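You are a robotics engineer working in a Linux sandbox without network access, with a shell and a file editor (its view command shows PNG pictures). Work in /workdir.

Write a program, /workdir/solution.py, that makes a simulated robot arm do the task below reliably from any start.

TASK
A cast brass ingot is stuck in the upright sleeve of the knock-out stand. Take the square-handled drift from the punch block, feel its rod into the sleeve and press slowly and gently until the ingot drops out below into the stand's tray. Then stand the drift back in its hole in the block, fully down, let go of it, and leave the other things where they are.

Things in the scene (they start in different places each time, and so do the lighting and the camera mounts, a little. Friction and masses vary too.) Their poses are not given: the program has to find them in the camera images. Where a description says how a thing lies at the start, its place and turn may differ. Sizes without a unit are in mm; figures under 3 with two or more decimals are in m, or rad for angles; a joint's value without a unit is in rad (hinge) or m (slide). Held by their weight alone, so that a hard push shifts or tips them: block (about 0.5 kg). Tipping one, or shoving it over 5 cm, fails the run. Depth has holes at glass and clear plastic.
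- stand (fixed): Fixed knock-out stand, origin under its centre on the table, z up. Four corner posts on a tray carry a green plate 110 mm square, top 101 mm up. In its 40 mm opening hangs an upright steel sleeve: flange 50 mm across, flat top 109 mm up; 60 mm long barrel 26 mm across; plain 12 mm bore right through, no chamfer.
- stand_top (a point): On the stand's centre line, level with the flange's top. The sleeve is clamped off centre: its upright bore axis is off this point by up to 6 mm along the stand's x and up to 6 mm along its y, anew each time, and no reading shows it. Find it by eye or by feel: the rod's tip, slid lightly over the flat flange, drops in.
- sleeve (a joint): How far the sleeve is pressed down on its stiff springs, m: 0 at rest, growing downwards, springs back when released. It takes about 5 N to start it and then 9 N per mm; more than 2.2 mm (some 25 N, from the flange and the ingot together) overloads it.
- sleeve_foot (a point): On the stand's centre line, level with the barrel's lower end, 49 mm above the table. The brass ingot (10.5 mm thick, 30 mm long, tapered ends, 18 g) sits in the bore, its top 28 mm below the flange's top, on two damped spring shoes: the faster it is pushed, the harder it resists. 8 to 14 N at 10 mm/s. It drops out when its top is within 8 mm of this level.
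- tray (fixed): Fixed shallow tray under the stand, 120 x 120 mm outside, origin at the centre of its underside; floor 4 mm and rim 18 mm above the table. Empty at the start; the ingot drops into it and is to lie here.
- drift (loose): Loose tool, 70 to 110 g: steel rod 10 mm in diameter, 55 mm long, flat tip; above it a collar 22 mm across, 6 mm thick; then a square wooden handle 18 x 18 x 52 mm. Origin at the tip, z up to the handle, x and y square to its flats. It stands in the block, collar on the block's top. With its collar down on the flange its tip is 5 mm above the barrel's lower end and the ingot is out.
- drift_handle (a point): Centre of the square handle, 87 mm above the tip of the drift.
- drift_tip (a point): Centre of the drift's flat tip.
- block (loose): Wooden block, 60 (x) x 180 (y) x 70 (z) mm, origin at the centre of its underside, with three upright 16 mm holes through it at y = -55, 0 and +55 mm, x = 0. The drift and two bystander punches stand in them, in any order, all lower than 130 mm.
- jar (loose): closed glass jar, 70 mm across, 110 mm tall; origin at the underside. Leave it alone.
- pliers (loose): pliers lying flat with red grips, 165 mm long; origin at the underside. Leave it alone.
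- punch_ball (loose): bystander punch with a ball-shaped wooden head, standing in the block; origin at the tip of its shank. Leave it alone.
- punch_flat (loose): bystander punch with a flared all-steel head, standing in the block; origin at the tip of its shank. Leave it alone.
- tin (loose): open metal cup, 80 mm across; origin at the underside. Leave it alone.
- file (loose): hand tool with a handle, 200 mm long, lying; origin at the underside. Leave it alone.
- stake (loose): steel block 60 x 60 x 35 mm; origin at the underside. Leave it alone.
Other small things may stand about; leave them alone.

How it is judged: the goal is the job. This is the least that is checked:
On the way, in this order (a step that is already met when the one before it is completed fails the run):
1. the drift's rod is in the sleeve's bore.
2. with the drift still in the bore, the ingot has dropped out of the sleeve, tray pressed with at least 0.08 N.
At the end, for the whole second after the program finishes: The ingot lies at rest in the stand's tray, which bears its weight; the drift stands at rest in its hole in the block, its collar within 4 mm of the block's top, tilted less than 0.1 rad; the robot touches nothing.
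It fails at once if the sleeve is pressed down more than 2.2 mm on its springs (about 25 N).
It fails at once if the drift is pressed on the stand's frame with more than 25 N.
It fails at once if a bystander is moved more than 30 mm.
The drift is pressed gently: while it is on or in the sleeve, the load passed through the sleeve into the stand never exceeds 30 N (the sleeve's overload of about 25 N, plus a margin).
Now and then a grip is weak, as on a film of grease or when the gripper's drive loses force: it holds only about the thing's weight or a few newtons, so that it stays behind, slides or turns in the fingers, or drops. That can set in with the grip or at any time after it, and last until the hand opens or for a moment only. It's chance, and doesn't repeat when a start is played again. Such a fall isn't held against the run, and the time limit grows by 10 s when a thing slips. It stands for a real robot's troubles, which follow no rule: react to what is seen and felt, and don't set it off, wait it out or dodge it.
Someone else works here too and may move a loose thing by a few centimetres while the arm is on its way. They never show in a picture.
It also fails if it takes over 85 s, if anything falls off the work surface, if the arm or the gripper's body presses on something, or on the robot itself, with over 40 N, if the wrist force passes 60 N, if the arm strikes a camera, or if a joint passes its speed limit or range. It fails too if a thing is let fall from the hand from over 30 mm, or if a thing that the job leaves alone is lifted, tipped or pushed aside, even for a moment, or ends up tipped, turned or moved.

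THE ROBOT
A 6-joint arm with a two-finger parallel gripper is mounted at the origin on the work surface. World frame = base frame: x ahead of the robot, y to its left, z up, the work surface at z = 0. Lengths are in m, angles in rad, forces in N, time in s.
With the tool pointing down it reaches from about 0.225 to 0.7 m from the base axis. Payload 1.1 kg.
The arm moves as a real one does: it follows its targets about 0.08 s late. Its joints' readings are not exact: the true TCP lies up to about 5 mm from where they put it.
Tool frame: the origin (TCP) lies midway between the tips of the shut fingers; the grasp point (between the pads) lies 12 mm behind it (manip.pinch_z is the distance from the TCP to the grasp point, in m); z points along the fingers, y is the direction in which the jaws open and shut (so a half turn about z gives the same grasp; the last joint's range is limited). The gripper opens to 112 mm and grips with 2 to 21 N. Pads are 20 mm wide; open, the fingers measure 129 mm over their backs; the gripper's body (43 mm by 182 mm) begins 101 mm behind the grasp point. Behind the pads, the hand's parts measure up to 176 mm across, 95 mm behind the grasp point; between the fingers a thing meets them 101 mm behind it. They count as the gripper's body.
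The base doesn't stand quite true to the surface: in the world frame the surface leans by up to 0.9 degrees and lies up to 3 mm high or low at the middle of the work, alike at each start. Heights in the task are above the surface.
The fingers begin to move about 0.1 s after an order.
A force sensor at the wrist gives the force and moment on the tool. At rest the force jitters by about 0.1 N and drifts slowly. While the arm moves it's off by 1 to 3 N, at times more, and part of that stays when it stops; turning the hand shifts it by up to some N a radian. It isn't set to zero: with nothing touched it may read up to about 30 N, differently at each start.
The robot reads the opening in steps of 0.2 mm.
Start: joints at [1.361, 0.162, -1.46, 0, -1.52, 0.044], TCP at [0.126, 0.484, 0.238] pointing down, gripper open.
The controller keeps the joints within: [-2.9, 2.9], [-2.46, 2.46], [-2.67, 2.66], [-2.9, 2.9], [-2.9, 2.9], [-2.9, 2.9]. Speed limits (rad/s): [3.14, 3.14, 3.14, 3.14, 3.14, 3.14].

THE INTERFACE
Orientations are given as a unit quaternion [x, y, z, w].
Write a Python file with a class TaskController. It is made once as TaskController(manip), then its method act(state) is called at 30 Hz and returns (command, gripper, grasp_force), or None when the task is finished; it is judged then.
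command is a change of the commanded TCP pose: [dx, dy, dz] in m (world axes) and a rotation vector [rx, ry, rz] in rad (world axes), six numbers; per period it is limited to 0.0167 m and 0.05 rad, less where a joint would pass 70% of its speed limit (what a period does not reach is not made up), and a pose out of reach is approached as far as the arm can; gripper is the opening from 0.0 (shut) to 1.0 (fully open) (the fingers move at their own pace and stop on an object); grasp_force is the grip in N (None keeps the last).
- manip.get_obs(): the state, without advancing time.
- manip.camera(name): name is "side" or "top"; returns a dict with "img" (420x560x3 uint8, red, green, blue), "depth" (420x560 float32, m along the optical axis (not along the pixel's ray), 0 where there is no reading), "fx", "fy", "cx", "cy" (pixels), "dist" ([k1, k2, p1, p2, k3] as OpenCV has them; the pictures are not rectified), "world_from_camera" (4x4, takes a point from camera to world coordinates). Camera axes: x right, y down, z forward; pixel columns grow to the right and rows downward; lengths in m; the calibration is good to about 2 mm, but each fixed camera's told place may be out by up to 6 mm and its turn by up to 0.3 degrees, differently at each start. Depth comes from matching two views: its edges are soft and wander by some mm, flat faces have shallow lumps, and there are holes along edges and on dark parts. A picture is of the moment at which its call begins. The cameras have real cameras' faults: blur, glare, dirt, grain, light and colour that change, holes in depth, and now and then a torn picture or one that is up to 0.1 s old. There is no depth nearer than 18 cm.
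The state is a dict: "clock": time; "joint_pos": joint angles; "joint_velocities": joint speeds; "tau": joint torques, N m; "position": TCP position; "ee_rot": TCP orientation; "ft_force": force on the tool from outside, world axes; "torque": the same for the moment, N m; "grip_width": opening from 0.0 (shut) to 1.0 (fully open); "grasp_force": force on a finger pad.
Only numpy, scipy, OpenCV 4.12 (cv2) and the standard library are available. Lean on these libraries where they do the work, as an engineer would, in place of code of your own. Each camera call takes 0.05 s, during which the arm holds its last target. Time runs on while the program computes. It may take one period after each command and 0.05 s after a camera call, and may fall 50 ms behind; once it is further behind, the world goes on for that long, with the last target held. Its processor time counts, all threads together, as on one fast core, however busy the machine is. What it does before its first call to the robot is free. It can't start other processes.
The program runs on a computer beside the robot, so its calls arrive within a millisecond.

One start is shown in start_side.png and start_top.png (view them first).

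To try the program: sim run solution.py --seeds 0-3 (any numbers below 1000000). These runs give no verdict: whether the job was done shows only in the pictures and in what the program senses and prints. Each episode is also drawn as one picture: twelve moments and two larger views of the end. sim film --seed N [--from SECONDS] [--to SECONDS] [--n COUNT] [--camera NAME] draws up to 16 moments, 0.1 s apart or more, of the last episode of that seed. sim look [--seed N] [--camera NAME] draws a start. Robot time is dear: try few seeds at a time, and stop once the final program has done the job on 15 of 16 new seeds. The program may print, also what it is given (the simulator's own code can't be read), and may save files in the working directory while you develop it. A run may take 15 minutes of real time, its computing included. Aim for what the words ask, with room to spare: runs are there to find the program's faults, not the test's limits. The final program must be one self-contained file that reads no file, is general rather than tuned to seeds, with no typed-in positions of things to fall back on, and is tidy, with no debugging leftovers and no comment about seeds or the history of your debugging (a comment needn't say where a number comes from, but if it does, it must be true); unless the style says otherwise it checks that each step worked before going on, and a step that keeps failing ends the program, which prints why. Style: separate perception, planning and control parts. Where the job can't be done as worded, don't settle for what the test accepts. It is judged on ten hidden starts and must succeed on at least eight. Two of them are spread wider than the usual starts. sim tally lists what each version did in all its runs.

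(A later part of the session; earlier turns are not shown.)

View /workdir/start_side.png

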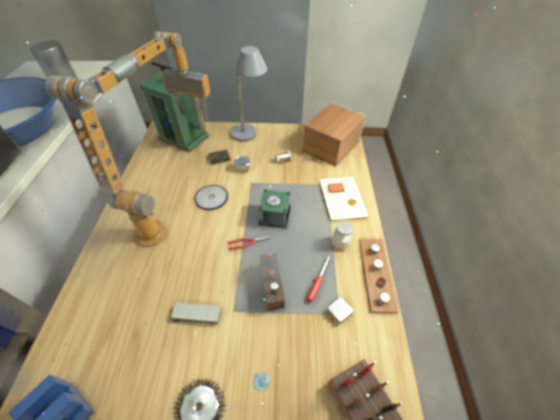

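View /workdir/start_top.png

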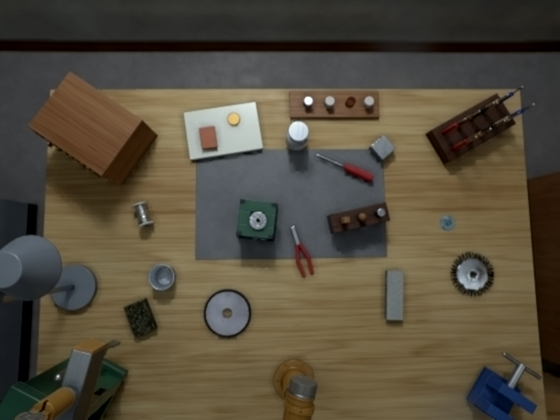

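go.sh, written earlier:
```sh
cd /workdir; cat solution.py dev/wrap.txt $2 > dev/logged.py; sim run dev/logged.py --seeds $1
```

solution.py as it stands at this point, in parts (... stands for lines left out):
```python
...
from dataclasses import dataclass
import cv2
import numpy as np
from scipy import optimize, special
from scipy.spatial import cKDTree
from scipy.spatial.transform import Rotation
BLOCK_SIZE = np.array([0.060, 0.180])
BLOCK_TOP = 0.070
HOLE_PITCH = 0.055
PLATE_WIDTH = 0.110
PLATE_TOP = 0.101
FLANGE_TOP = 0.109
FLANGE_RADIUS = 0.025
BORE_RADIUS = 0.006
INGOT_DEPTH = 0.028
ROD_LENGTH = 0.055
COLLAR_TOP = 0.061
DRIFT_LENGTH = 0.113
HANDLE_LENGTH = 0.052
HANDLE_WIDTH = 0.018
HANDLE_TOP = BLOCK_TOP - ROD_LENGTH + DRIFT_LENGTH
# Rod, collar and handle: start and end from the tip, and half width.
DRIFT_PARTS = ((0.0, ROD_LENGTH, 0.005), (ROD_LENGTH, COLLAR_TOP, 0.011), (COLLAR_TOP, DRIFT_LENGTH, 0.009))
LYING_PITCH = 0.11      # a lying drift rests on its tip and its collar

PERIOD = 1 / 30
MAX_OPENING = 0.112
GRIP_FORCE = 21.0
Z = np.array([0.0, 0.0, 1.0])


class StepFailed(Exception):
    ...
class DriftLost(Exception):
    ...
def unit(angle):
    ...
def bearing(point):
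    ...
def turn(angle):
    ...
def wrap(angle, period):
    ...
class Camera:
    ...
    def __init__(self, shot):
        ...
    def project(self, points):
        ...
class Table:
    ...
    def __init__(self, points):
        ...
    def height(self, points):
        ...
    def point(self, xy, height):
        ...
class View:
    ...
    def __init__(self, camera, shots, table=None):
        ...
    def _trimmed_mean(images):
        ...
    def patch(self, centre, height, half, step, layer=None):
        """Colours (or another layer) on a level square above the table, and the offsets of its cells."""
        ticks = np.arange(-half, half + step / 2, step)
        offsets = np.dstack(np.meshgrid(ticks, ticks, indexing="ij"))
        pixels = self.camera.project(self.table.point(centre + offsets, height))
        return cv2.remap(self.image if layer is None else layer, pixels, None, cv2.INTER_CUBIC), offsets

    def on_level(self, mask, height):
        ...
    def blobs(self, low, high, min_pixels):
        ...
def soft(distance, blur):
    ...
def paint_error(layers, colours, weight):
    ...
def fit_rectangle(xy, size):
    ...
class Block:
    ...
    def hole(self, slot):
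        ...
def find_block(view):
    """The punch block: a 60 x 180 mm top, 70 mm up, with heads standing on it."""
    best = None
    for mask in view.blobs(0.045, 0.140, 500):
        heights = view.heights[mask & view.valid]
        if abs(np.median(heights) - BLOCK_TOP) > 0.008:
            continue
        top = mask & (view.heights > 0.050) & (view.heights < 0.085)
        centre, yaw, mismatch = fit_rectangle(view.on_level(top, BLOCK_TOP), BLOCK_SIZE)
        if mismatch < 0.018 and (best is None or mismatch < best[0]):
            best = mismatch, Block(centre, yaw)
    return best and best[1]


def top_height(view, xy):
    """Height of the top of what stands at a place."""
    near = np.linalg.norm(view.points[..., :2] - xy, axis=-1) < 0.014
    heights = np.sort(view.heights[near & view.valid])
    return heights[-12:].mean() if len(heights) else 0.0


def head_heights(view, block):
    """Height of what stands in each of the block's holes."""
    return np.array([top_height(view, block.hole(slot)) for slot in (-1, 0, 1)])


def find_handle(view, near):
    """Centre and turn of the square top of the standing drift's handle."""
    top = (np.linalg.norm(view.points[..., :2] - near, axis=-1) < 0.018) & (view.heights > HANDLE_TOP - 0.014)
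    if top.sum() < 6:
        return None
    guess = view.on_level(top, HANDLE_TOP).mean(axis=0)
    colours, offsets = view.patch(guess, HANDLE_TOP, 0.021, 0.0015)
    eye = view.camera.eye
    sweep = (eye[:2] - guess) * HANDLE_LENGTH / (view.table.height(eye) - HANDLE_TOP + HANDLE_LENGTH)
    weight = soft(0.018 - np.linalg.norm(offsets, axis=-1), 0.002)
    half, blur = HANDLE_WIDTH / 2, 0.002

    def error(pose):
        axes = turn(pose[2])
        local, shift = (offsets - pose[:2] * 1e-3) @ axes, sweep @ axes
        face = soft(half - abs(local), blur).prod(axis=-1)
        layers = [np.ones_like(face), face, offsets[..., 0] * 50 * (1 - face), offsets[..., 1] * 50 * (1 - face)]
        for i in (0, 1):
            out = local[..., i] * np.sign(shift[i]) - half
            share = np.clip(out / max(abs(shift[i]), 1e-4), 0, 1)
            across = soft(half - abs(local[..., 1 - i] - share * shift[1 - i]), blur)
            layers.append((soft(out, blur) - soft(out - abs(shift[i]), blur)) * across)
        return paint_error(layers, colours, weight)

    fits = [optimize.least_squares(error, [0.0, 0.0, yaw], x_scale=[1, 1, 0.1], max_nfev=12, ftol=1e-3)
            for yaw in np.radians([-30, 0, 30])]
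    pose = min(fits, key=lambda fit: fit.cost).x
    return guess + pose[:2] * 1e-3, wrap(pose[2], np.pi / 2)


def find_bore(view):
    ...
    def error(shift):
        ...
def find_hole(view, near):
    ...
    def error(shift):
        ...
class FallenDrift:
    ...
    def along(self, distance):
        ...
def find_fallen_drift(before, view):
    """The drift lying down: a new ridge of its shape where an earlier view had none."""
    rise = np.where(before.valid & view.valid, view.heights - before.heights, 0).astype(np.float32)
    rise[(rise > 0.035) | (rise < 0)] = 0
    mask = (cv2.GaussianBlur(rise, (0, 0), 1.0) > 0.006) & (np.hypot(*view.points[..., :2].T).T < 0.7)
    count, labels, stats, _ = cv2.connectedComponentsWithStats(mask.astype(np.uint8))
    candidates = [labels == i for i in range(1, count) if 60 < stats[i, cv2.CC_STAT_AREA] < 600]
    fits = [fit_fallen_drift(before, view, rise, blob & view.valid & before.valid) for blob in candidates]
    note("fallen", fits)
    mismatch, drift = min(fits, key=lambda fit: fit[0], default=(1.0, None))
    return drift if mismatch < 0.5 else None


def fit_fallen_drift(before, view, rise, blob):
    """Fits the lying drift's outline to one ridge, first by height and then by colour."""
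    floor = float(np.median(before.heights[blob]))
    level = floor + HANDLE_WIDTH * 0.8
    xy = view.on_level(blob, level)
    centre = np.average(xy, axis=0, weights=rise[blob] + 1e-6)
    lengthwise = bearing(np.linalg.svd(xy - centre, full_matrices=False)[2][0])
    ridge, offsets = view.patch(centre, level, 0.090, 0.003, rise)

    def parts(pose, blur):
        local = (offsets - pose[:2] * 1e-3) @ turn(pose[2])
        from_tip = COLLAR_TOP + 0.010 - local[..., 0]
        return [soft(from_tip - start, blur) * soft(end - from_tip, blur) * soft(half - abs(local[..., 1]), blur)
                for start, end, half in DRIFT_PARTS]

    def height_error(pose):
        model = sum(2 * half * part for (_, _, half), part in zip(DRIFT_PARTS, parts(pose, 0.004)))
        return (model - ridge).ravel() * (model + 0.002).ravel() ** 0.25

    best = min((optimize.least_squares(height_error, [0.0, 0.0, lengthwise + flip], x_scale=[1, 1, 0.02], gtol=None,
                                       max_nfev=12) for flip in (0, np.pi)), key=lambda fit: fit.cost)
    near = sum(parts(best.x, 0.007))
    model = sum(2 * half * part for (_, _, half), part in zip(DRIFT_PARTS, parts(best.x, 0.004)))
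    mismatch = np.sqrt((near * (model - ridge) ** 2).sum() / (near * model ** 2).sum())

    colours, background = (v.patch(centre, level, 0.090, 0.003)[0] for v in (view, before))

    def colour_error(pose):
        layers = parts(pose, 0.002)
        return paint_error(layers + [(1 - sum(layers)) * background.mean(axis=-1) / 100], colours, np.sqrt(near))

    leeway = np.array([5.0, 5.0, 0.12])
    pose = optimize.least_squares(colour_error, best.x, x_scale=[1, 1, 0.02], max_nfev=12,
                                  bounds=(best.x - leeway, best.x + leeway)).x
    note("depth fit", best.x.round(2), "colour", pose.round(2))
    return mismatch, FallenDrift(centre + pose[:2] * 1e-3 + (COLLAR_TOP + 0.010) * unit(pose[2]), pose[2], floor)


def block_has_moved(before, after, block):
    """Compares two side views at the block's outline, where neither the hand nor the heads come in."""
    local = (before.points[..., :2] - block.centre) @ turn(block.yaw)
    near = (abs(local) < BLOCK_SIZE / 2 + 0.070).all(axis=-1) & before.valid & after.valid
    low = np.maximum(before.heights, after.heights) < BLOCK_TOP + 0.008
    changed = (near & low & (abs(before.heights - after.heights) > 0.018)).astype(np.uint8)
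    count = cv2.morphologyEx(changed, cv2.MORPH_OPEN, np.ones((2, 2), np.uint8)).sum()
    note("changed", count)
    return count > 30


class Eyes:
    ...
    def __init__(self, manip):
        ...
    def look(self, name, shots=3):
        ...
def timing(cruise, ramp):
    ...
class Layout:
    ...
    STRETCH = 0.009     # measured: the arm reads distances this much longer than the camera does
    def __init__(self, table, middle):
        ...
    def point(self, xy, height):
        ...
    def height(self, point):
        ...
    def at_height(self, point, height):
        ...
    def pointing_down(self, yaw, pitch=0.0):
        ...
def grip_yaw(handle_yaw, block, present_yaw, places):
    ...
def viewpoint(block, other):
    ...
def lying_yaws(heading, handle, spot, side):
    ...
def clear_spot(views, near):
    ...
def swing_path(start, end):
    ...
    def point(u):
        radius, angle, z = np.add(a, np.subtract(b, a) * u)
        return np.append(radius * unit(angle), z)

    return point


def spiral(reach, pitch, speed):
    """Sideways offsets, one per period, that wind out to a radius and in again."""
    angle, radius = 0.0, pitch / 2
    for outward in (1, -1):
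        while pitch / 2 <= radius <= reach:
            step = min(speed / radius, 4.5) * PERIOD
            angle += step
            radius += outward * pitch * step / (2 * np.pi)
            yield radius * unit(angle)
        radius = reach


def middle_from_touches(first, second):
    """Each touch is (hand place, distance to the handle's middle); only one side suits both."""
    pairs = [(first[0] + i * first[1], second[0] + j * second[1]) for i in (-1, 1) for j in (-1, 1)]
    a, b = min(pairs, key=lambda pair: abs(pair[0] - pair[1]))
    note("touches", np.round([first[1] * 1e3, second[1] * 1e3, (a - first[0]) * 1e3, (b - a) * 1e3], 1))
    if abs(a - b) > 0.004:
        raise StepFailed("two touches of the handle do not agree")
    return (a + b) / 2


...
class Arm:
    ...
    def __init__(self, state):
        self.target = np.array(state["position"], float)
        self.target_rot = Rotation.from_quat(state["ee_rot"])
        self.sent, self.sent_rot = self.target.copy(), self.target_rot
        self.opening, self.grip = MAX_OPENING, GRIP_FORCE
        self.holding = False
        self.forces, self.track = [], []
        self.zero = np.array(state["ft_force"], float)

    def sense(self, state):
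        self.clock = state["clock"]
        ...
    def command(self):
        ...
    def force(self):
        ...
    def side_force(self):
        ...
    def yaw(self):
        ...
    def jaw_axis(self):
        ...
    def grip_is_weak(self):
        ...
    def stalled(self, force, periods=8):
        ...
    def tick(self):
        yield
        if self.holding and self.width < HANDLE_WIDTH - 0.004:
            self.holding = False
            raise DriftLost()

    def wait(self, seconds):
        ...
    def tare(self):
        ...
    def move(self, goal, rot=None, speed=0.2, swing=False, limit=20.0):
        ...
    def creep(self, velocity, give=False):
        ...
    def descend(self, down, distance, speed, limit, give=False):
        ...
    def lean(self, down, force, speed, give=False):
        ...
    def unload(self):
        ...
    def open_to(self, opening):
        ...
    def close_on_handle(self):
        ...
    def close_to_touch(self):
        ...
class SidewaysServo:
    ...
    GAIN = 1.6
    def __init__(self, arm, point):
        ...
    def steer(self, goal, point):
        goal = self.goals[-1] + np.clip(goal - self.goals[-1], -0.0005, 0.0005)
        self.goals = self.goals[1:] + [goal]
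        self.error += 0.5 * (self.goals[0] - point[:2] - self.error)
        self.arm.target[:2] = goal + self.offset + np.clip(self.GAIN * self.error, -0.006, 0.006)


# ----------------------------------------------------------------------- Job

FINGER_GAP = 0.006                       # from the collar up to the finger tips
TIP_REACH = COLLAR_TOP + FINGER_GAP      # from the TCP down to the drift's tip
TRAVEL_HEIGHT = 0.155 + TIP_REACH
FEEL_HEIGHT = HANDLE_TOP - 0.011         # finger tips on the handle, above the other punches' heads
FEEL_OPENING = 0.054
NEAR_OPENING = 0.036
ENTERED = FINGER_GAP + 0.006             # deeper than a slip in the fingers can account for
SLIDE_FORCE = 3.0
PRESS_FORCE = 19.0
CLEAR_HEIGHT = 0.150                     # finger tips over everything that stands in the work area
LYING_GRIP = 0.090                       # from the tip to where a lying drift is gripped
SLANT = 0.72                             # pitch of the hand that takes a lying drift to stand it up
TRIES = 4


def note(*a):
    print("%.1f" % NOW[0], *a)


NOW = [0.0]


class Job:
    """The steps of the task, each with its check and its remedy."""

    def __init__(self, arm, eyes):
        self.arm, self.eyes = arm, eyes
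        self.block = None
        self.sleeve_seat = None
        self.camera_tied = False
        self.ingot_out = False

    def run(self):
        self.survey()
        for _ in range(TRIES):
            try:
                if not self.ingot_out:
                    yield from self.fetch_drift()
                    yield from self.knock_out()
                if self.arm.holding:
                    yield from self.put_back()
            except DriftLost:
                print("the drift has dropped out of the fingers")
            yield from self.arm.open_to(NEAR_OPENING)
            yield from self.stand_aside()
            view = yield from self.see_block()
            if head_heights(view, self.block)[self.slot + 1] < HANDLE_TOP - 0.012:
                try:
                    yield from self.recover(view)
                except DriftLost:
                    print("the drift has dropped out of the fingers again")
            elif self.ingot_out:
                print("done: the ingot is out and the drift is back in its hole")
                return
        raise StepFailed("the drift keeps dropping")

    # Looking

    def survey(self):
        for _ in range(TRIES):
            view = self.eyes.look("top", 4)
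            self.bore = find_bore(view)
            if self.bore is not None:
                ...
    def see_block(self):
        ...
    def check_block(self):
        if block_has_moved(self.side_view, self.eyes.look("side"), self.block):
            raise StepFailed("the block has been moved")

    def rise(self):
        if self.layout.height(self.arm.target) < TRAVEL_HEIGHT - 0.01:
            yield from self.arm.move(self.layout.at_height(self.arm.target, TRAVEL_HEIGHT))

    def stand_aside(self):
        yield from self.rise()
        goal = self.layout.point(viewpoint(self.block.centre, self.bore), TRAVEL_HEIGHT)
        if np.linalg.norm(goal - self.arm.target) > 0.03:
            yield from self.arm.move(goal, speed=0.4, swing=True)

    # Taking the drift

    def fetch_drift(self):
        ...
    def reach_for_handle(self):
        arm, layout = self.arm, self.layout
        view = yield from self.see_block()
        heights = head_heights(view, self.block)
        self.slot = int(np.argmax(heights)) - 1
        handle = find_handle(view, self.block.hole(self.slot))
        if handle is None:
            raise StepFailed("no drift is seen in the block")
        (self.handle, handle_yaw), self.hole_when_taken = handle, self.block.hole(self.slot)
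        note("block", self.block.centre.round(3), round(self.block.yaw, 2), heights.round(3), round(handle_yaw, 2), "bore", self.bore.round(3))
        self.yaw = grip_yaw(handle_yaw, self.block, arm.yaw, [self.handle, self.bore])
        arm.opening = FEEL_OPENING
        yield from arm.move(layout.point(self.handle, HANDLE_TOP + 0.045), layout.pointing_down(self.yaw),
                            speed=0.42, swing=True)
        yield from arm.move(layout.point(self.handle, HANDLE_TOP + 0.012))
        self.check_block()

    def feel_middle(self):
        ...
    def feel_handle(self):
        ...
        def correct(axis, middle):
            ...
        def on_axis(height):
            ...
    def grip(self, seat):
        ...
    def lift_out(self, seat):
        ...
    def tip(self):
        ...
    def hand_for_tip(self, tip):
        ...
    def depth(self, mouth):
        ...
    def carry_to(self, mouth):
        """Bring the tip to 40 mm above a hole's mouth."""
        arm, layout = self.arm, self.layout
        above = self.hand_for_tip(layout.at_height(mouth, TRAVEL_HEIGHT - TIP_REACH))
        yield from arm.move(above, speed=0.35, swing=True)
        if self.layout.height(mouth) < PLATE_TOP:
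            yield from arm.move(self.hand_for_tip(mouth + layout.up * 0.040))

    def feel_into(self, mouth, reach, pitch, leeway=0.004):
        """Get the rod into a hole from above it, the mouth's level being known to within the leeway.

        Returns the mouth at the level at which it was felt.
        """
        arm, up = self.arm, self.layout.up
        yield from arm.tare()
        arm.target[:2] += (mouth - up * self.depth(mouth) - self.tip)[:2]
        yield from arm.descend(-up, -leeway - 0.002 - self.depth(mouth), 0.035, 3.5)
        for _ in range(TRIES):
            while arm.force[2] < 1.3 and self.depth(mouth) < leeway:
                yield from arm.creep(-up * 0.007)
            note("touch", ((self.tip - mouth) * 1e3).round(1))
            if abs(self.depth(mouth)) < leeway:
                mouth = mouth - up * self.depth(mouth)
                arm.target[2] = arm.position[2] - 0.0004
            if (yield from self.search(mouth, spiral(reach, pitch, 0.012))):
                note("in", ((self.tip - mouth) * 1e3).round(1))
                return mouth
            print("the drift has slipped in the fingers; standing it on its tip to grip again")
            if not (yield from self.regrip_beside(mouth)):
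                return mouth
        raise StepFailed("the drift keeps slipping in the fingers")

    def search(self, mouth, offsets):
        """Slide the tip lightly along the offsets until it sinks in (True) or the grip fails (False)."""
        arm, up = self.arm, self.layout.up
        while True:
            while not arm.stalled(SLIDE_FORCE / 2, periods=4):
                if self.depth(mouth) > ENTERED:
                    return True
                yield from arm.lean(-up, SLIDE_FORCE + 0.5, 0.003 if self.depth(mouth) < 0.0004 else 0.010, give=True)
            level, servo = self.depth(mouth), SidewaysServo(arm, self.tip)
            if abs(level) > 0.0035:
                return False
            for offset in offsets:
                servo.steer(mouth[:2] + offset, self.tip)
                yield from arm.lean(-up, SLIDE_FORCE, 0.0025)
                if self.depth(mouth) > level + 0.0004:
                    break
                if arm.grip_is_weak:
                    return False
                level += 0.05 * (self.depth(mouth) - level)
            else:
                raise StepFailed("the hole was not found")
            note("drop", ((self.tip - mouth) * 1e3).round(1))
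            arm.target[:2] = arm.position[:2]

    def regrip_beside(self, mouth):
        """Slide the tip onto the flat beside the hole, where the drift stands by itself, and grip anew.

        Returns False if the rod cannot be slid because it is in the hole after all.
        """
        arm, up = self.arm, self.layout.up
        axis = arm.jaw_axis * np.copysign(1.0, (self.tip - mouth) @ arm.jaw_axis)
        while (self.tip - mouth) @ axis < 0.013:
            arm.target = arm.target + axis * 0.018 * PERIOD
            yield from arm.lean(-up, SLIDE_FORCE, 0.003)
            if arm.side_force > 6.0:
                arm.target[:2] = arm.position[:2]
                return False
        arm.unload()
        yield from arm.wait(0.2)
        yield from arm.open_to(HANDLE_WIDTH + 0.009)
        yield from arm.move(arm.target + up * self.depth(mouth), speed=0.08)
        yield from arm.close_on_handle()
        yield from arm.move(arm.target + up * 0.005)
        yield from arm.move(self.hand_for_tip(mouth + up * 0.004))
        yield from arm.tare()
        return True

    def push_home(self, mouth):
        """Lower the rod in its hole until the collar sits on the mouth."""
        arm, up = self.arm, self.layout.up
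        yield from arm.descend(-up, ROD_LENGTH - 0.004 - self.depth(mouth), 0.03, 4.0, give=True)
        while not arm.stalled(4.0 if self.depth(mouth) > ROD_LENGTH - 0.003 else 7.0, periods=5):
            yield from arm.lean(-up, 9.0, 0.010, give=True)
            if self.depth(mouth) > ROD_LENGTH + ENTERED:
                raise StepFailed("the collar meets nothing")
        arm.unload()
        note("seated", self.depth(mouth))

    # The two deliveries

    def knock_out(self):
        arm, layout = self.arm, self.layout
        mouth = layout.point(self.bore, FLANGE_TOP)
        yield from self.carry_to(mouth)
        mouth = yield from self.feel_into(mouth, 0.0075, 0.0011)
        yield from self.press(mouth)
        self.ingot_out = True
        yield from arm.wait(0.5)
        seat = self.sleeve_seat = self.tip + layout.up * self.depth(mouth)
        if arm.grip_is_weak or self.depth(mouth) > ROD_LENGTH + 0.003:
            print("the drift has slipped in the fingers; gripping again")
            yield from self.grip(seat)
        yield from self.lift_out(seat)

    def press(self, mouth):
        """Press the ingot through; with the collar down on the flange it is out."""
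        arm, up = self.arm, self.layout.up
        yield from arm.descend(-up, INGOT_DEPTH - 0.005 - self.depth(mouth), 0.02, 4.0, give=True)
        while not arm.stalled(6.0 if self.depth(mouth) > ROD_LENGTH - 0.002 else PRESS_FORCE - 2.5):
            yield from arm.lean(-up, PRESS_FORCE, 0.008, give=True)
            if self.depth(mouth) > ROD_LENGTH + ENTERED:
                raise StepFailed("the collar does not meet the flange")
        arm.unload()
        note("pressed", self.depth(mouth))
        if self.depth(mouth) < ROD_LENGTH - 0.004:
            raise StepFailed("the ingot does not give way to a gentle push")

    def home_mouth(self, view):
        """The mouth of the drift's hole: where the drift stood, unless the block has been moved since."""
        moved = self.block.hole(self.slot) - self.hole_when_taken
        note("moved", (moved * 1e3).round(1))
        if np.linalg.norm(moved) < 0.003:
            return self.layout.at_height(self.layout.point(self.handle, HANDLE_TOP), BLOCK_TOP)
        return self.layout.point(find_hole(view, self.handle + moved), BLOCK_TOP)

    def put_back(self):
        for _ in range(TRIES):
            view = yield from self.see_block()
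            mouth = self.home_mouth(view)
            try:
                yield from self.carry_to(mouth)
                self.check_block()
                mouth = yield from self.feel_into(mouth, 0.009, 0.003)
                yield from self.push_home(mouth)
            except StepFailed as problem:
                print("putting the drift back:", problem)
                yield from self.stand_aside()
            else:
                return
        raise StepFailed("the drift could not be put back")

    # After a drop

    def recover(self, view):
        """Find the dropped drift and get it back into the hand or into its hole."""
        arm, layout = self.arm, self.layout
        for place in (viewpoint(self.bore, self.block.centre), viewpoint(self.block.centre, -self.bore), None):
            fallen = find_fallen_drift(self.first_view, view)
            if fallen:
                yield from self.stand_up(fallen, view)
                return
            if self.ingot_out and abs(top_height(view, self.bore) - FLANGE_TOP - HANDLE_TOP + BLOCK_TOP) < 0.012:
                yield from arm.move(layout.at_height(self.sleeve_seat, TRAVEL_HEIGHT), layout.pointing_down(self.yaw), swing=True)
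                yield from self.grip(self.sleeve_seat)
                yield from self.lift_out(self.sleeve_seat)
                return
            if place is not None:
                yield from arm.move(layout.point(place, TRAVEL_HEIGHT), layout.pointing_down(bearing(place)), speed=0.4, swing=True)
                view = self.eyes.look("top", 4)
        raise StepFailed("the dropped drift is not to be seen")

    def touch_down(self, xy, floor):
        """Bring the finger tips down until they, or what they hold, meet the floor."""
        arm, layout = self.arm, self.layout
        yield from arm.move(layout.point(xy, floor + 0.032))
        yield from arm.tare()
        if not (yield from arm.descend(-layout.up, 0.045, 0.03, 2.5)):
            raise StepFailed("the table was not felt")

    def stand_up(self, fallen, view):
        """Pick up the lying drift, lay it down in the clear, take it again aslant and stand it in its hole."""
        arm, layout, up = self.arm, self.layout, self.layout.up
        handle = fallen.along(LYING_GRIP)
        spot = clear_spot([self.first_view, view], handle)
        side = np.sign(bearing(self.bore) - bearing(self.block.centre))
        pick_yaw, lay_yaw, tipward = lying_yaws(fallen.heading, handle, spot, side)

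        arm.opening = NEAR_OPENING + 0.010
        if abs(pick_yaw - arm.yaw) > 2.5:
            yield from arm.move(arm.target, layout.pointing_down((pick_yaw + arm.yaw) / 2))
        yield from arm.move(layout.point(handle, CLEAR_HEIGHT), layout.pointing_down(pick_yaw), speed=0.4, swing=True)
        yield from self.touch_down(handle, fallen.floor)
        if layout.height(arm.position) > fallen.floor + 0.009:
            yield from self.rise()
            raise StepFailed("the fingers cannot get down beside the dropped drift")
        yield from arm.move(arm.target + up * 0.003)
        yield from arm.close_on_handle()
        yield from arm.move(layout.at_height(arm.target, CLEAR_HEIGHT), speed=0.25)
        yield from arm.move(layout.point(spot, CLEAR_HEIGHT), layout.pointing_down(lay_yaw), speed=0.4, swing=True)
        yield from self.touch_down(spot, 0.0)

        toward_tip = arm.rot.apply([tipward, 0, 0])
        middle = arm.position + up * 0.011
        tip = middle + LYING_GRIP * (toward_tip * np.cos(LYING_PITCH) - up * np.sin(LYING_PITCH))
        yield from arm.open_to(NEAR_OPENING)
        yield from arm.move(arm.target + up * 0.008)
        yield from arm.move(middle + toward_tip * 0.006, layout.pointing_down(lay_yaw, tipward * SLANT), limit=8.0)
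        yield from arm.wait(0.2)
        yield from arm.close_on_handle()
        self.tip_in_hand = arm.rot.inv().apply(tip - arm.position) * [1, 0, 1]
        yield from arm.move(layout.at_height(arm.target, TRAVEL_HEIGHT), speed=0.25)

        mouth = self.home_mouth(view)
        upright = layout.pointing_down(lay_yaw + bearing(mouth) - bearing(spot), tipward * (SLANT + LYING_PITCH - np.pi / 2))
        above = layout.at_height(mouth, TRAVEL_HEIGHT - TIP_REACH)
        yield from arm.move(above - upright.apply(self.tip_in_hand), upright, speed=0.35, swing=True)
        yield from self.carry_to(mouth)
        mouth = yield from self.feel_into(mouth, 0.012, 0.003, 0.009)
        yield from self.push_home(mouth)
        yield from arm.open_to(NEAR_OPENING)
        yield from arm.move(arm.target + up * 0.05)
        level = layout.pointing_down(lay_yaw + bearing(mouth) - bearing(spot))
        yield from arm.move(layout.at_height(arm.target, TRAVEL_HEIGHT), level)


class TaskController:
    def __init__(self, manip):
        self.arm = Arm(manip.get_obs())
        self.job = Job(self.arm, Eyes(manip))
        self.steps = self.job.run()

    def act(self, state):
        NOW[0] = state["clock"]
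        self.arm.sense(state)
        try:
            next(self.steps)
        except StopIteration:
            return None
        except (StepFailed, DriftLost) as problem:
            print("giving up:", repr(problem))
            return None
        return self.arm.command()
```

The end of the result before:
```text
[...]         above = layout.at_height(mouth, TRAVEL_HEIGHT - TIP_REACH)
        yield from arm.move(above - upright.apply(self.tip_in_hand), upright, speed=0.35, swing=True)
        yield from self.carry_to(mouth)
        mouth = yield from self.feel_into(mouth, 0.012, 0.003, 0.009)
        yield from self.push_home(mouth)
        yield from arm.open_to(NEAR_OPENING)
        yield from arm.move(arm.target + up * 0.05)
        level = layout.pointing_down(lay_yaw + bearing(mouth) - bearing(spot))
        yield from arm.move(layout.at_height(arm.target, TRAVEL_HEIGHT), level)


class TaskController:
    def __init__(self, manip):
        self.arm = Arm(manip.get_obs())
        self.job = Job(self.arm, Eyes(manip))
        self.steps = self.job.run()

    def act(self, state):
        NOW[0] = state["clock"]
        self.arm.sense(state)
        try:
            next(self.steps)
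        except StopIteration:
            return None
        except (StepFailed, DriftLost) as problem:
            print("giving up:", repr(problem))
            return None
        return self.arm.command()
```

```bash
cd /workdir; python3 - <<'E'
import re
s=open('solution.py').read()
def rep(a,b):
    global s
    assert s.count(a)==1,(s.count(a),a); s=s.replace(a,b)
def between(a,b,new):
    global s
    i=s.index(a); j=s.index(b,i); s=s[:i]+new+s[j:]
between('def note(*a)','class Job:','')
s=''.join(l for l in s.splitlines(True) if not l.strip().startswith('note(') and 'NOW[0]' not in l)
rep("LYING_PITCH = 0.11      # a lying drift rests on its tip and its collar\n","""LYING_PITCH = 0.11      # a lying drift rests on its tip and its collar
OVERHEAD = 0.21         # in the work area only the arm is higher than this
""")
rep('''    """The punch block: a 60 x 180 mm top, 70 mm up, with heads standing on it."""''','''    """The punch block, a 60 x 180 mm top 70 mm up; None unless it is in full view."""''')
rep("    return best and best[1]\n",'''    if best is None:
        return None
    block = best[1]
    heights, offsets = view.patch(block.centre, BLOCK_TOP, 0.105, 0.005, view.heights)
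    outline = (abs(offsets @ turn(block.yaw)) < BLOCK_SIZE / 2 + 0.005).all(axis=-1)
    return block if (heights[outline] > OVERHEAD).mean() < 0.03 else None
''')
rep("pixels, None, cv2.INTER_CUBIC), offsets","pixels, None, method), offsets")
rep('''        return cv2.remap(self.image if layer is None else layer,''','''        layer, method = (self.image, cv2.INTER_CUBIC) if layer is None else (layer, cv2.INTER_LINEAR)
        return cv2.remap(layer,''')
rep("np.sort(view.heights[near & view.valid])","np.sort(view.heights[near & view.valid & (view.heights < OVERHEAD)])")
rep('''    top = (np.linalg.norm(view.points[..., :2] - near, axis=-1) < 0.018) & (view.heights > HANDLE_TOP - 0.014)
''','''    top = (np.linalg.norm(view.points[..., :2] - near, axis=-1) < 0.018) & (abs(view.heights - HANDLE_TOP) < 0.014)
''')
rep("rise[(rise > 0.035) | (rise < 0)] = 0","rise[(rise > 0.035) | (rise < 0) | (before.heights > HANDLE_TOP)] = 0")
rep("(np.hypot(*view.points[..., :2].T).T < 0.7)","(np.linalg.norm(view.points[..., :2], axis=-1) < 0.7)")
rep("abs(before.heights - after.heights) > 0.018","abs(before.heights - after.heights) > 0.013")
rep('''    count = cv2.morphologyEx(changed, cv2.MORPH_OPEN, np.ones((2, 2), np.uint8)).sum()
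    return count > 30''','''    return cv2.morphologyEx(changed, cv2.MORPH_OPEN, np.ones((2, 2), np.uint8)).sum() > 35''')
rep('''    def height_error(pose):
        model = sum(2 * half * part for (_, _, half), part in zip(DRIFT_PARTS, parts(pose, 0.004)))
''','''    def profile(pose):
        return sum(2 * half * part for (_, _, half), part in zip(DRIFT_PARTS, parts(pose, 0.004)))

    def height_error(pose):
        model = profile(pose)
''')
rep('''    near = sum(parts(best.x, 0.007))
    model = sum(2 * half * part for (_, _, half), part in zip(DRIFT_PARTS, parts(best.x, 0.004)))
''','''    near, model = sum(parts(best.x, 0.007)), profile(best.x)
''')
rep('''    level = floor + HANDLE_WIDTH * 0.8
''','''    level = floor + HANDLE_WIDTH * 0.8
    to_tip = COLLAR_TOP + 0.010         # from the ridge's centre of bulk
''')
rep("from_tip = COLLAR_TOP + 0.010 - local","from_tip = to_tip - local")
rep("+ (COLLAR_TOP + 0.010) * unit","+ to_tip * unit")
between("def spiral(","def middle_from",'''def spiral(reach, pitch):
    """Sideways offsets, one per period, that wind out to a radius at up to 12 mm/s."""
    angle, radius = 0.0, pitch / 2
    while radius <= reach:
        step = min(0.012 / radius, 4.5) * PERIOD
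        angle += step
        radius += pitch * step / (2 * np.pi)
        yield radius * unit(angle)


''')
rep("TRAVEL_HEIGHT = 0.155 + TIP_REACH","TRAVEL_HEIGHT = 0.162 + TIP_REACH        # clears the punches even if the drift has slid down in the fingers")
rep("PRESS_FORCE = 19.0\n","PRESS_FORCE = 19.0\nWALL_FORCE = 5.5                         # sideways force that only a hole's wall puts on the rod\n")
rep("TRIES = 4\n","TRIES = 4\nLAST_LOOK = 79.0                         # s; any later, there is no time for a look at the result\n")
between("    def run(self):","    # Looking",'''    def run(self):
        self.survey()
        for _ in range(TRIES):
            try:
                if not self.ingot_out:
                    yield from self.fetch_drift()
                    yield from self.knock_out()
                if self.arm.holding:
                    yield from self.put_back()
            except DriftLost:
                print("the drift has dropped out of the fingers")
            yield from self.arm.open_to(NEAR_OPENING)
            yield from self.rise()
            if self.ingot_out and self.arm.clock > LAST_LOOK:
                print("the ingot is out; there is no time left to look at the drift")
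                return
            yield from self.stand_aside()
            view = yield from self.see_block()
            if abs(top_height(view, self.block.hole(self.slot)) - HANDLE_TOP) > 0.012:
                yield from self.recover(view)
            elif self.ingot_out:
                print("done: the ingot is out and the drift is seen back in its hole")
                return
        raise StepFailed("the drift keeps dropping")

''')
rep('''    def stand_aside(self):
        yield from self.rise()
''','''    def stand_aside(self):
        yield from self.rise()
''')
between("    def feel_into(","    def push_home",'''    def feel_into(self, mouth, reach, pitch, leeway=0.004):
        """Get the rod into a hole from above it, the mouth's level being known to within the leeway.

        Returns the mouth at the level at which it was felt.
        """
        arm, up = self.arm, self.layout.up
        yield from arm.tare()
        arm.target[:2] += (mouth - up * self.depth(mouth) - self.tip)[:2]
        yield from arm.descend(-up, -leeway - 0.002 - self.depth(mouth), 0.035, 3.5)
        for attempt in range(TRIES):
            if attempt and not (yield from self.regrip_beside(mouth)):
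                return mouth
            while arm.force[2] < 1.3 and self.depth(mouth) < leeway:
                yield from arm.creep(-up * 0.007)
            if abs(self.depth(mouth)) < leeway:
                mouth = mouth - up * self.depth(mouth)
                arm.target[2] = arm.position[2] - 0.0004
            problem = yield from self.search(mouth, spiral(reach + 0.003 * attempt, pitch))
            if not problem:
                return mouth
            print("feeling for the hole:", problem)
        raise StepFailed("the rod does not find the hole")

    def search(self, mouth, offsets):
        """Slide the tip lightly along the offsets until it sinks in; returns what went wrong, if anything."""
        arm, up = self.arm, self.layout.up
        while True:
            while not arm.stalled(SLIDE_FORCE / 2, periods=4):
                if self.depth(mouth) > ENTERED:
                    return None
                speed = 0.003 if abs(self.depth(mouth)) < 0.0004 else 0.010
                yield from arm.lean(-up, SLIDE_FORCE + 0.5, speed, give=True)
            level, servo = self.depth(mouth), SidewaysServo(arm, self.tip)
            if abs(level) > 0.0035:
                return "the drift has slipped in the fingers"
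            for offset in offsets:
                servo.steer(mouth[:2] + offset, self.tip)
                yield from arm.lean(-up, SLIDE_FORCE, 0.0025)
                if self.depth(mouth) > level + 0.0004:
                    break
                if arm.grip_is_weak:
                    return "the grip has gone weak"
                if arm.side_force > WALL_FORCE:
                    servo.let_go()
                    return None
                level += 0.05 * (self.depth(mouth) - level)
            else:
                return "the tip has not dropped in"
            servo.let_go()

    def regrip_beside(self, mouth):
        """Slide the tip onto the flat beside the hole, where the drift stands by itself, and grip anew.

        Returns False if the rod cannot be slid because it is in the hole after all.
        """
        arm, up = self.arm, self.layout.up
        beside = mouth + arm.jaw_axis * np.copysign(0.015, (self.tip - mouth) @ arm.jaw_axis)
        servo, level = SidewaysServo(arm, self.tip), self.depth(mouth)
        for _ in range(45):
            servo.steer(beside[:2], self.tip)
            yield from arm.lean(-up, SLIDE_FORCE, 0.003)
            if arm.side_force > WALL_FORCE or self.depth(mouth) > max(level + 0.003, ENTERED):
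                servo.let_go()
                return False
        servo.let_go()
        arm.unload()
        yield from arm.wait(0.3)
        yield from arm.open_to(HANDLE_WIDTH + 0.009)
        if abs(self.depth(mouth)) > 0.002:
            yield from arm.move(arm.target + up * self.depth(mouth), speed=0.08)
        yield from arm.close_on_handle()
        yield from arm.move(arm.target + up * 0.005)
        yield from arm.move(self.hand_for_tip(mouth + up * 0.005))
        yield from arm.tare()
        return True

''')
rep('''np.clip(self.GAIN * self.error, -0.006, 0.006)
''','''np.clip(self.GAIN * self.error, -0.006, 0.006)

    def let_go(self):
        self.arm.target[:2] = self.arm.position[:2]
''')
between("    def knock_out(","    def home_mouth",'''    def knock_out(self):
        arm, layout = self.arm, self.layout
        mouth = layout.point(self.bore, FLANGE_TOP)
        yield from self.carry_to(mouth)
        mouth = yield from self.feel_into(mouth, 0.006, 0.0011)
        print(f"the rod is in the bore, {np.linalg.norm((self.tip - mouth)[:2]) * 1e3:.1f} mm from where it was seen")
        for _ in range(TRIES):
            if (yield from self.press(mouth)):
                break
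            print("the rod does not go on; letting it settle in the bore")
            yield from arm.open_to(NEAR_OPENING)
            yield from arm.tare()
            yield from arm.close_on_handle()
        else:
            raise StepFailed("the ingot does not give way to a gentle push")
        self.ingot_out = True
        yield from arm.wait(0.5)
        self.sleeve_seat = self.tip + layout.up * self.depth(mouth)
        if arm.grip_is_weak or abs(self.depth(mouth) - ROD_LENGTH) > 0.003:
            print("the drift has slipped in the fingers; gripping again")
            yield from self.grip(self.sleeve_seat)
        yield from self.lift_out(self.sleeve_seat)

    def press(self, mouth):
        """Press until the collar sits on the flange; True if the feel or the depth shows that the ingot is out."""
        arm, up = self.arm, self.layout.up
        yield from arm.descend(-up, INGOT_DEPTH - 0.005 - self.depth(mouth), 0.02, 4.0, give=True)
        met_at, released, through = None, False, False
        while not arm.stalled(6.0 if through else PRESS_FORCE - 2.5):
            yield from arm.lean(-up, PRESS_FORCE, 0.008, give=True)
            depth = self.depth(mouth)
            if met_at is None and arm.force[2] > 2.5:
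                met_at = depth
            released = released or (met_at is not None and depth > met_at + 0.016 and arm.force[2] < 1.2)
            through = released or depth > ROD_LENGTH - 0.002
            if depth > ROD_LENGTH + ENTERED:
                raise StepFailed("the collar does not meet the flange")
        arm.unload()
        print(f"pressed {self.depth(mouth) * 1e3:.1f} mm deep; the ingot was {'' if released else 'not '}felt to drop")
        return through

''')
between("    def recover(","class TaskController",'''    def recover(self, view):
        """Find the dropped drift and get it back into the hand or into its hole."""
        arm, layout = self.arm, self.layout
        other_viewpoints = [viewpoint(self.bore, self.block.centre), 0.27 * unit(bearing(self.block.centre))]
        while True:
            fallen = find_fallen_drift(self.first_view, view)
            if fallen:
                try:
                    yield from self.stand_up(fallen, view)
                except DriftLost:
                    print("the drift has dropped again")
                    yield from self.rise()
                yield from arm.move(layout.at_height(arm.target, TRAVEL_HEIGHT), layout.pointing_down(arm.yaw))
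                yield from self.stand_aside()
                return
            in_sleeve = abs(top_height(view, self.bore) - (FLANGE_TOP + DRIFT_LENGTH - ROD_LENGTH)) < 0.012
            if in_sleeve and self.ingot_out:
                above = layout.at_height(self.sleeve_seat, TRAVEL_HEIGHT)
                yield from arm.move(above, layout.pointing_down(self.yaw), swing=True)
                yield from self.grip(self.sleeve_seat)
                yield from self.lift_out(self.sleeve_seat)
                return
            if not other_viewpoints:
                raise StepFailed("the dropped drift is not to be seen")
            place = other_viewpoints.pop(0)
            yield from arm.move(layout.point(place, TRAVEL_HEIGHT), layout.pointing_down(bearing(place)),
                                speed=0.4, swing=True)
            view = self.eyes.look("top", 4)

    def stand_up(self, fallen, view):
        """Pick up the lying drift, lay it down in the clear, take it again aslant and stand it in its hole."""
        arm, layout = self.arm, self.layout
        print("the drift is lying down; standing it in its hole")
        handle = fallen.along(LYING_GRIP)
        spot = clear_spot([self.first_view, view], handle)
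        side = np.sign(bearing(self.bore) - bearing(self.block.centre))
        pick_yaw, lay_yaw, tipward = lying_yaws(fallen.heading, handle, spot, side)

        arm.opening = NEAR_OPENING + 0.010
        yield from self.touch_down(handle, pick_yaw, fallen.floor)
        if layout.height(arm.position) > fallen.floor + 0.009:
            raise StepFailed("the fingers cannot get down beside the dropped drift")
        yield from arm.move(arm.target + layout.up * 0.003)
        yield from arm.close_on_handle()
        yield from arm.move(layout.at_height(arm.target, CLEAR_HEIGHT), speed=0.25)
        yield from self.touch_down(spot, lay_yaw, 0.0)
        yield from self.regrip_aslant(lay_yaw, tipward)

        mouth = self.home_mouth(view)
        pitch = tipward * (SLANT + LYING_PITCH - np.pi / 2)
        upright = layout.pointing_down(lay_yaw + bearing(mouth) - bearing(spot), pitch)
        above = layout.at_height(mouth, TRAVEL_HEIGHT - TIP_REACH) - upright.apply(self.tip_in_hand)
        yield from arm.move(above, upright, speed=0.35, swing=True)
        yield from self.carry_to(mouth)
        mouth = yield from self.feel_into(mouth, 0.012, 0.003, leeway=0.009)
        yield from self.push_home(mouth)
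        yield from arm.open_to(NEAR_OPENING)
        yield from arm.move(arm.target + layout.up * 0.05)

    def touch_down(self, xy, yaw, floor):
        """Go over a place and down until the finger tips, or what they hold, meet the floor."""
        arm, layout = self.arm, self.layout
        if abs(yaw - arm.yaw) > 2.5:
            yield from arm.move(arm.target, layout.pointing_down((yaw + arm.yaw) / 2))
        yield from arm.move(layout.point(xy, CLEAR_HEIGHT), layout.pointing_down(yaw), speed=0.4, swing=True)
        yield from arm.move(layout.point(xy, floor + 0.032))
        yield from arm.tare()
        if not (yield from arm.descend(-layout.up, 0.045, 0.03, 2.5)):
            raise StepFailed("the table was not felt")

    def regrip_aslant(self, yaw, tipward):
        """Let go of the lying drift, take it again with the fingers pitched towards its tip, and lift it."""
        arm, layout, up = self.arm, self.layout, self.layout.up
        toward_tip = arm.rot.apply([tipward, 0, 0])
        middle = arm.position + up * 0.011
        tip = middle + LYING_GRIP * (toward_tip * np.cos(LYING_PITCH) - up * np.sin(LYING_PITCH))
        yield from arm.open_to(NEAR_OPENING)
        yield from arm.move(arm.target + up * 0.008)
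        yield from arm.move(middle + toward_tip * 0.006, layout.pointing_down(yaw, tipward * SLANT), limit=8.0)
        yield from arm.wait(0.2)
        yield from arm.close_on_handle()
        self.tip_in_hand = arm.rot.inv().apply(tip - arm.position) * [1, 0, 1]
        yield from arm.move(layout.at_height(arm.target, TRAVEL_HEIGHT), speed=0.25)


''')
rep('''        except (StepFailed, DriftLost) as problem:
            print("giving up:", repr(problem))''','''        except (StepFailed, DriftLost) as problem:
            print("giving up:", problem)''')
rep("raise DriftLost()",'raise DriftLost("the drift is no longer between the fingers")')
rep('''        self.block = None
        self.sleeve_seat = None
        self.camera_tied = False
''','''        self.layout = self.first_view = self.side_view = None
        self.bore = self.sleeve_seat = None
        self.block = self.slot = self.handle = self.hole_when_taken = None
        self.yaw = self.tip_in_hand = None
        self.camera_tied = False
''')
rep('''        self.zero = np.array(state["ft_force"], float)

''','''        self.zero = np.array(state["ft_force"], float)
        self.sense(state)

''')
rep('''        heights = head_heights(view, self.block)
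        self.slot = int(np.argmax(heights)) - 1
''','''        self.slot = drift_slot(view, self.block)
''')
between("def head_heights(","def find_handle",'''def drift_slot(view, block):
    """Which hole (-1, 0 or 1) the drift stands in: its handle is taller than the other heads."""
    return max((-1, 0, 1), key=lambda slot: top_height(view, block.hole(slot)))


''')
open('solution.py','w').write(s)
w=open('dev/wrap.txt').read()
w=w.replace("_pk.dump((s.log,s.pics)","_pk.dump((s.log,s.pics[:20]+s.pics[20:][-10:])")
w+='''
_print=print
def print(*a): _print('%.1f'%_CLK[0],*a)
_CLK=[0]
_sense=Arm.sense
def _s(a,st): _CLK[0]=st['clock']; _sense(a,st)
Arm.sense=_s
'''
open('dev/wrap.txt','w').write(w)
E
awk 'length>120' solution.py; python3 - <<'E'
import sys,pickle,glob; sys.path.insert(0,'/workdir')
import solution as S, numpy as np, cv2
for f in sorted(glob.glob('/workdir/data/run_*')):
    try: log,p=pickle.load(open(f,'rb'))
    except Exception: continue
    top=[c for t,n,c in p if n=='top']; side=[c for t,n,c in p if n=='side']
    ct=S.Camera(top[0]); v=S.View(ct,top[:4]); b=S.find_block(v); cam=S.Camera(side[0]); r=S.View(cam,side[:3]); out=[]
    for i in range(3,len(side),3):
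        a=S.View(cam,side[i:i+3],r.table)
        local = (r.points[..., :2] - b.centre) @ S.turn(b.yaw)
        near = (abs(local) < S.BLOCK_SIZE / 2 + 0.070).all(axis=-1) & r.valid & a.valid
        ch=(near&(np.maximum(r.heights,a.heights)<.078)&(abs(r.heights-a.heights)>.013)).astype('u1')
        out.append(int(cv2.morphologyEx(ch,cv2.MORPH_OPEN,np.ones((2,2),'u1')).sum()))
    print(f,out,[S.find_block(S.View(ct,top[i:i+4],v.table)) is not None for i in range(0,len(top),4)])
E
cat > dev/regrip.txt <<'E'

# test only: aim 9 mm off so that the first spiral misses, and shove the block aside once
_ko=Job.knock_out
def ko(s):
    s.bore=s.bore+np.array([0.0,0.0095]); yield from _ko(s)
Job.knock_out=ko
E
sh dev/go.sh 8 dev/regrip.txt
```

```text
/workdir/data/run_44_-10.pkl [0, 0, 0, 0, 0] [True, True, True, True]
/workdir/data/run_45_-9.pkl [0, 0, 0, 0] [True, True, True, True]
/workdir/data/run_46_22.pkl [0, 0, 0, 0, 0] [True, True, True, True]
/workdir/data/run_47_-12.pkl [0, 0, 0, 24, 0] [True, True, True, True, True]
/workdir/data/run_52_23.pkl [0] [True, True]
/workdir/data/run_54_-8.pkl [0, 0, 0, 0, 0] [True, True, True, True]
/workdir/data/run_56_11.pkl [0, 0, 0, 0, 0] [True, True, True, True]
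seed 8: stopped at 85.00 s: out of time (85.0 s, 0.13 s of it while the program computed)
  peaks (forces smoothed over 0.04 s; joint_speed as a share of its limit): {'wrist_N': 5.62, 'joint_speed': 0.45}
  printed:
    33.4 feeling for the hole: the tip has not dropped in
    58.2 feeling for the hole: the tip has not dropped in
    83.0 data/run_50_17.pkl
seed 8 drawn, picture: /workdir/pics/film_53_8.png
1 run
```

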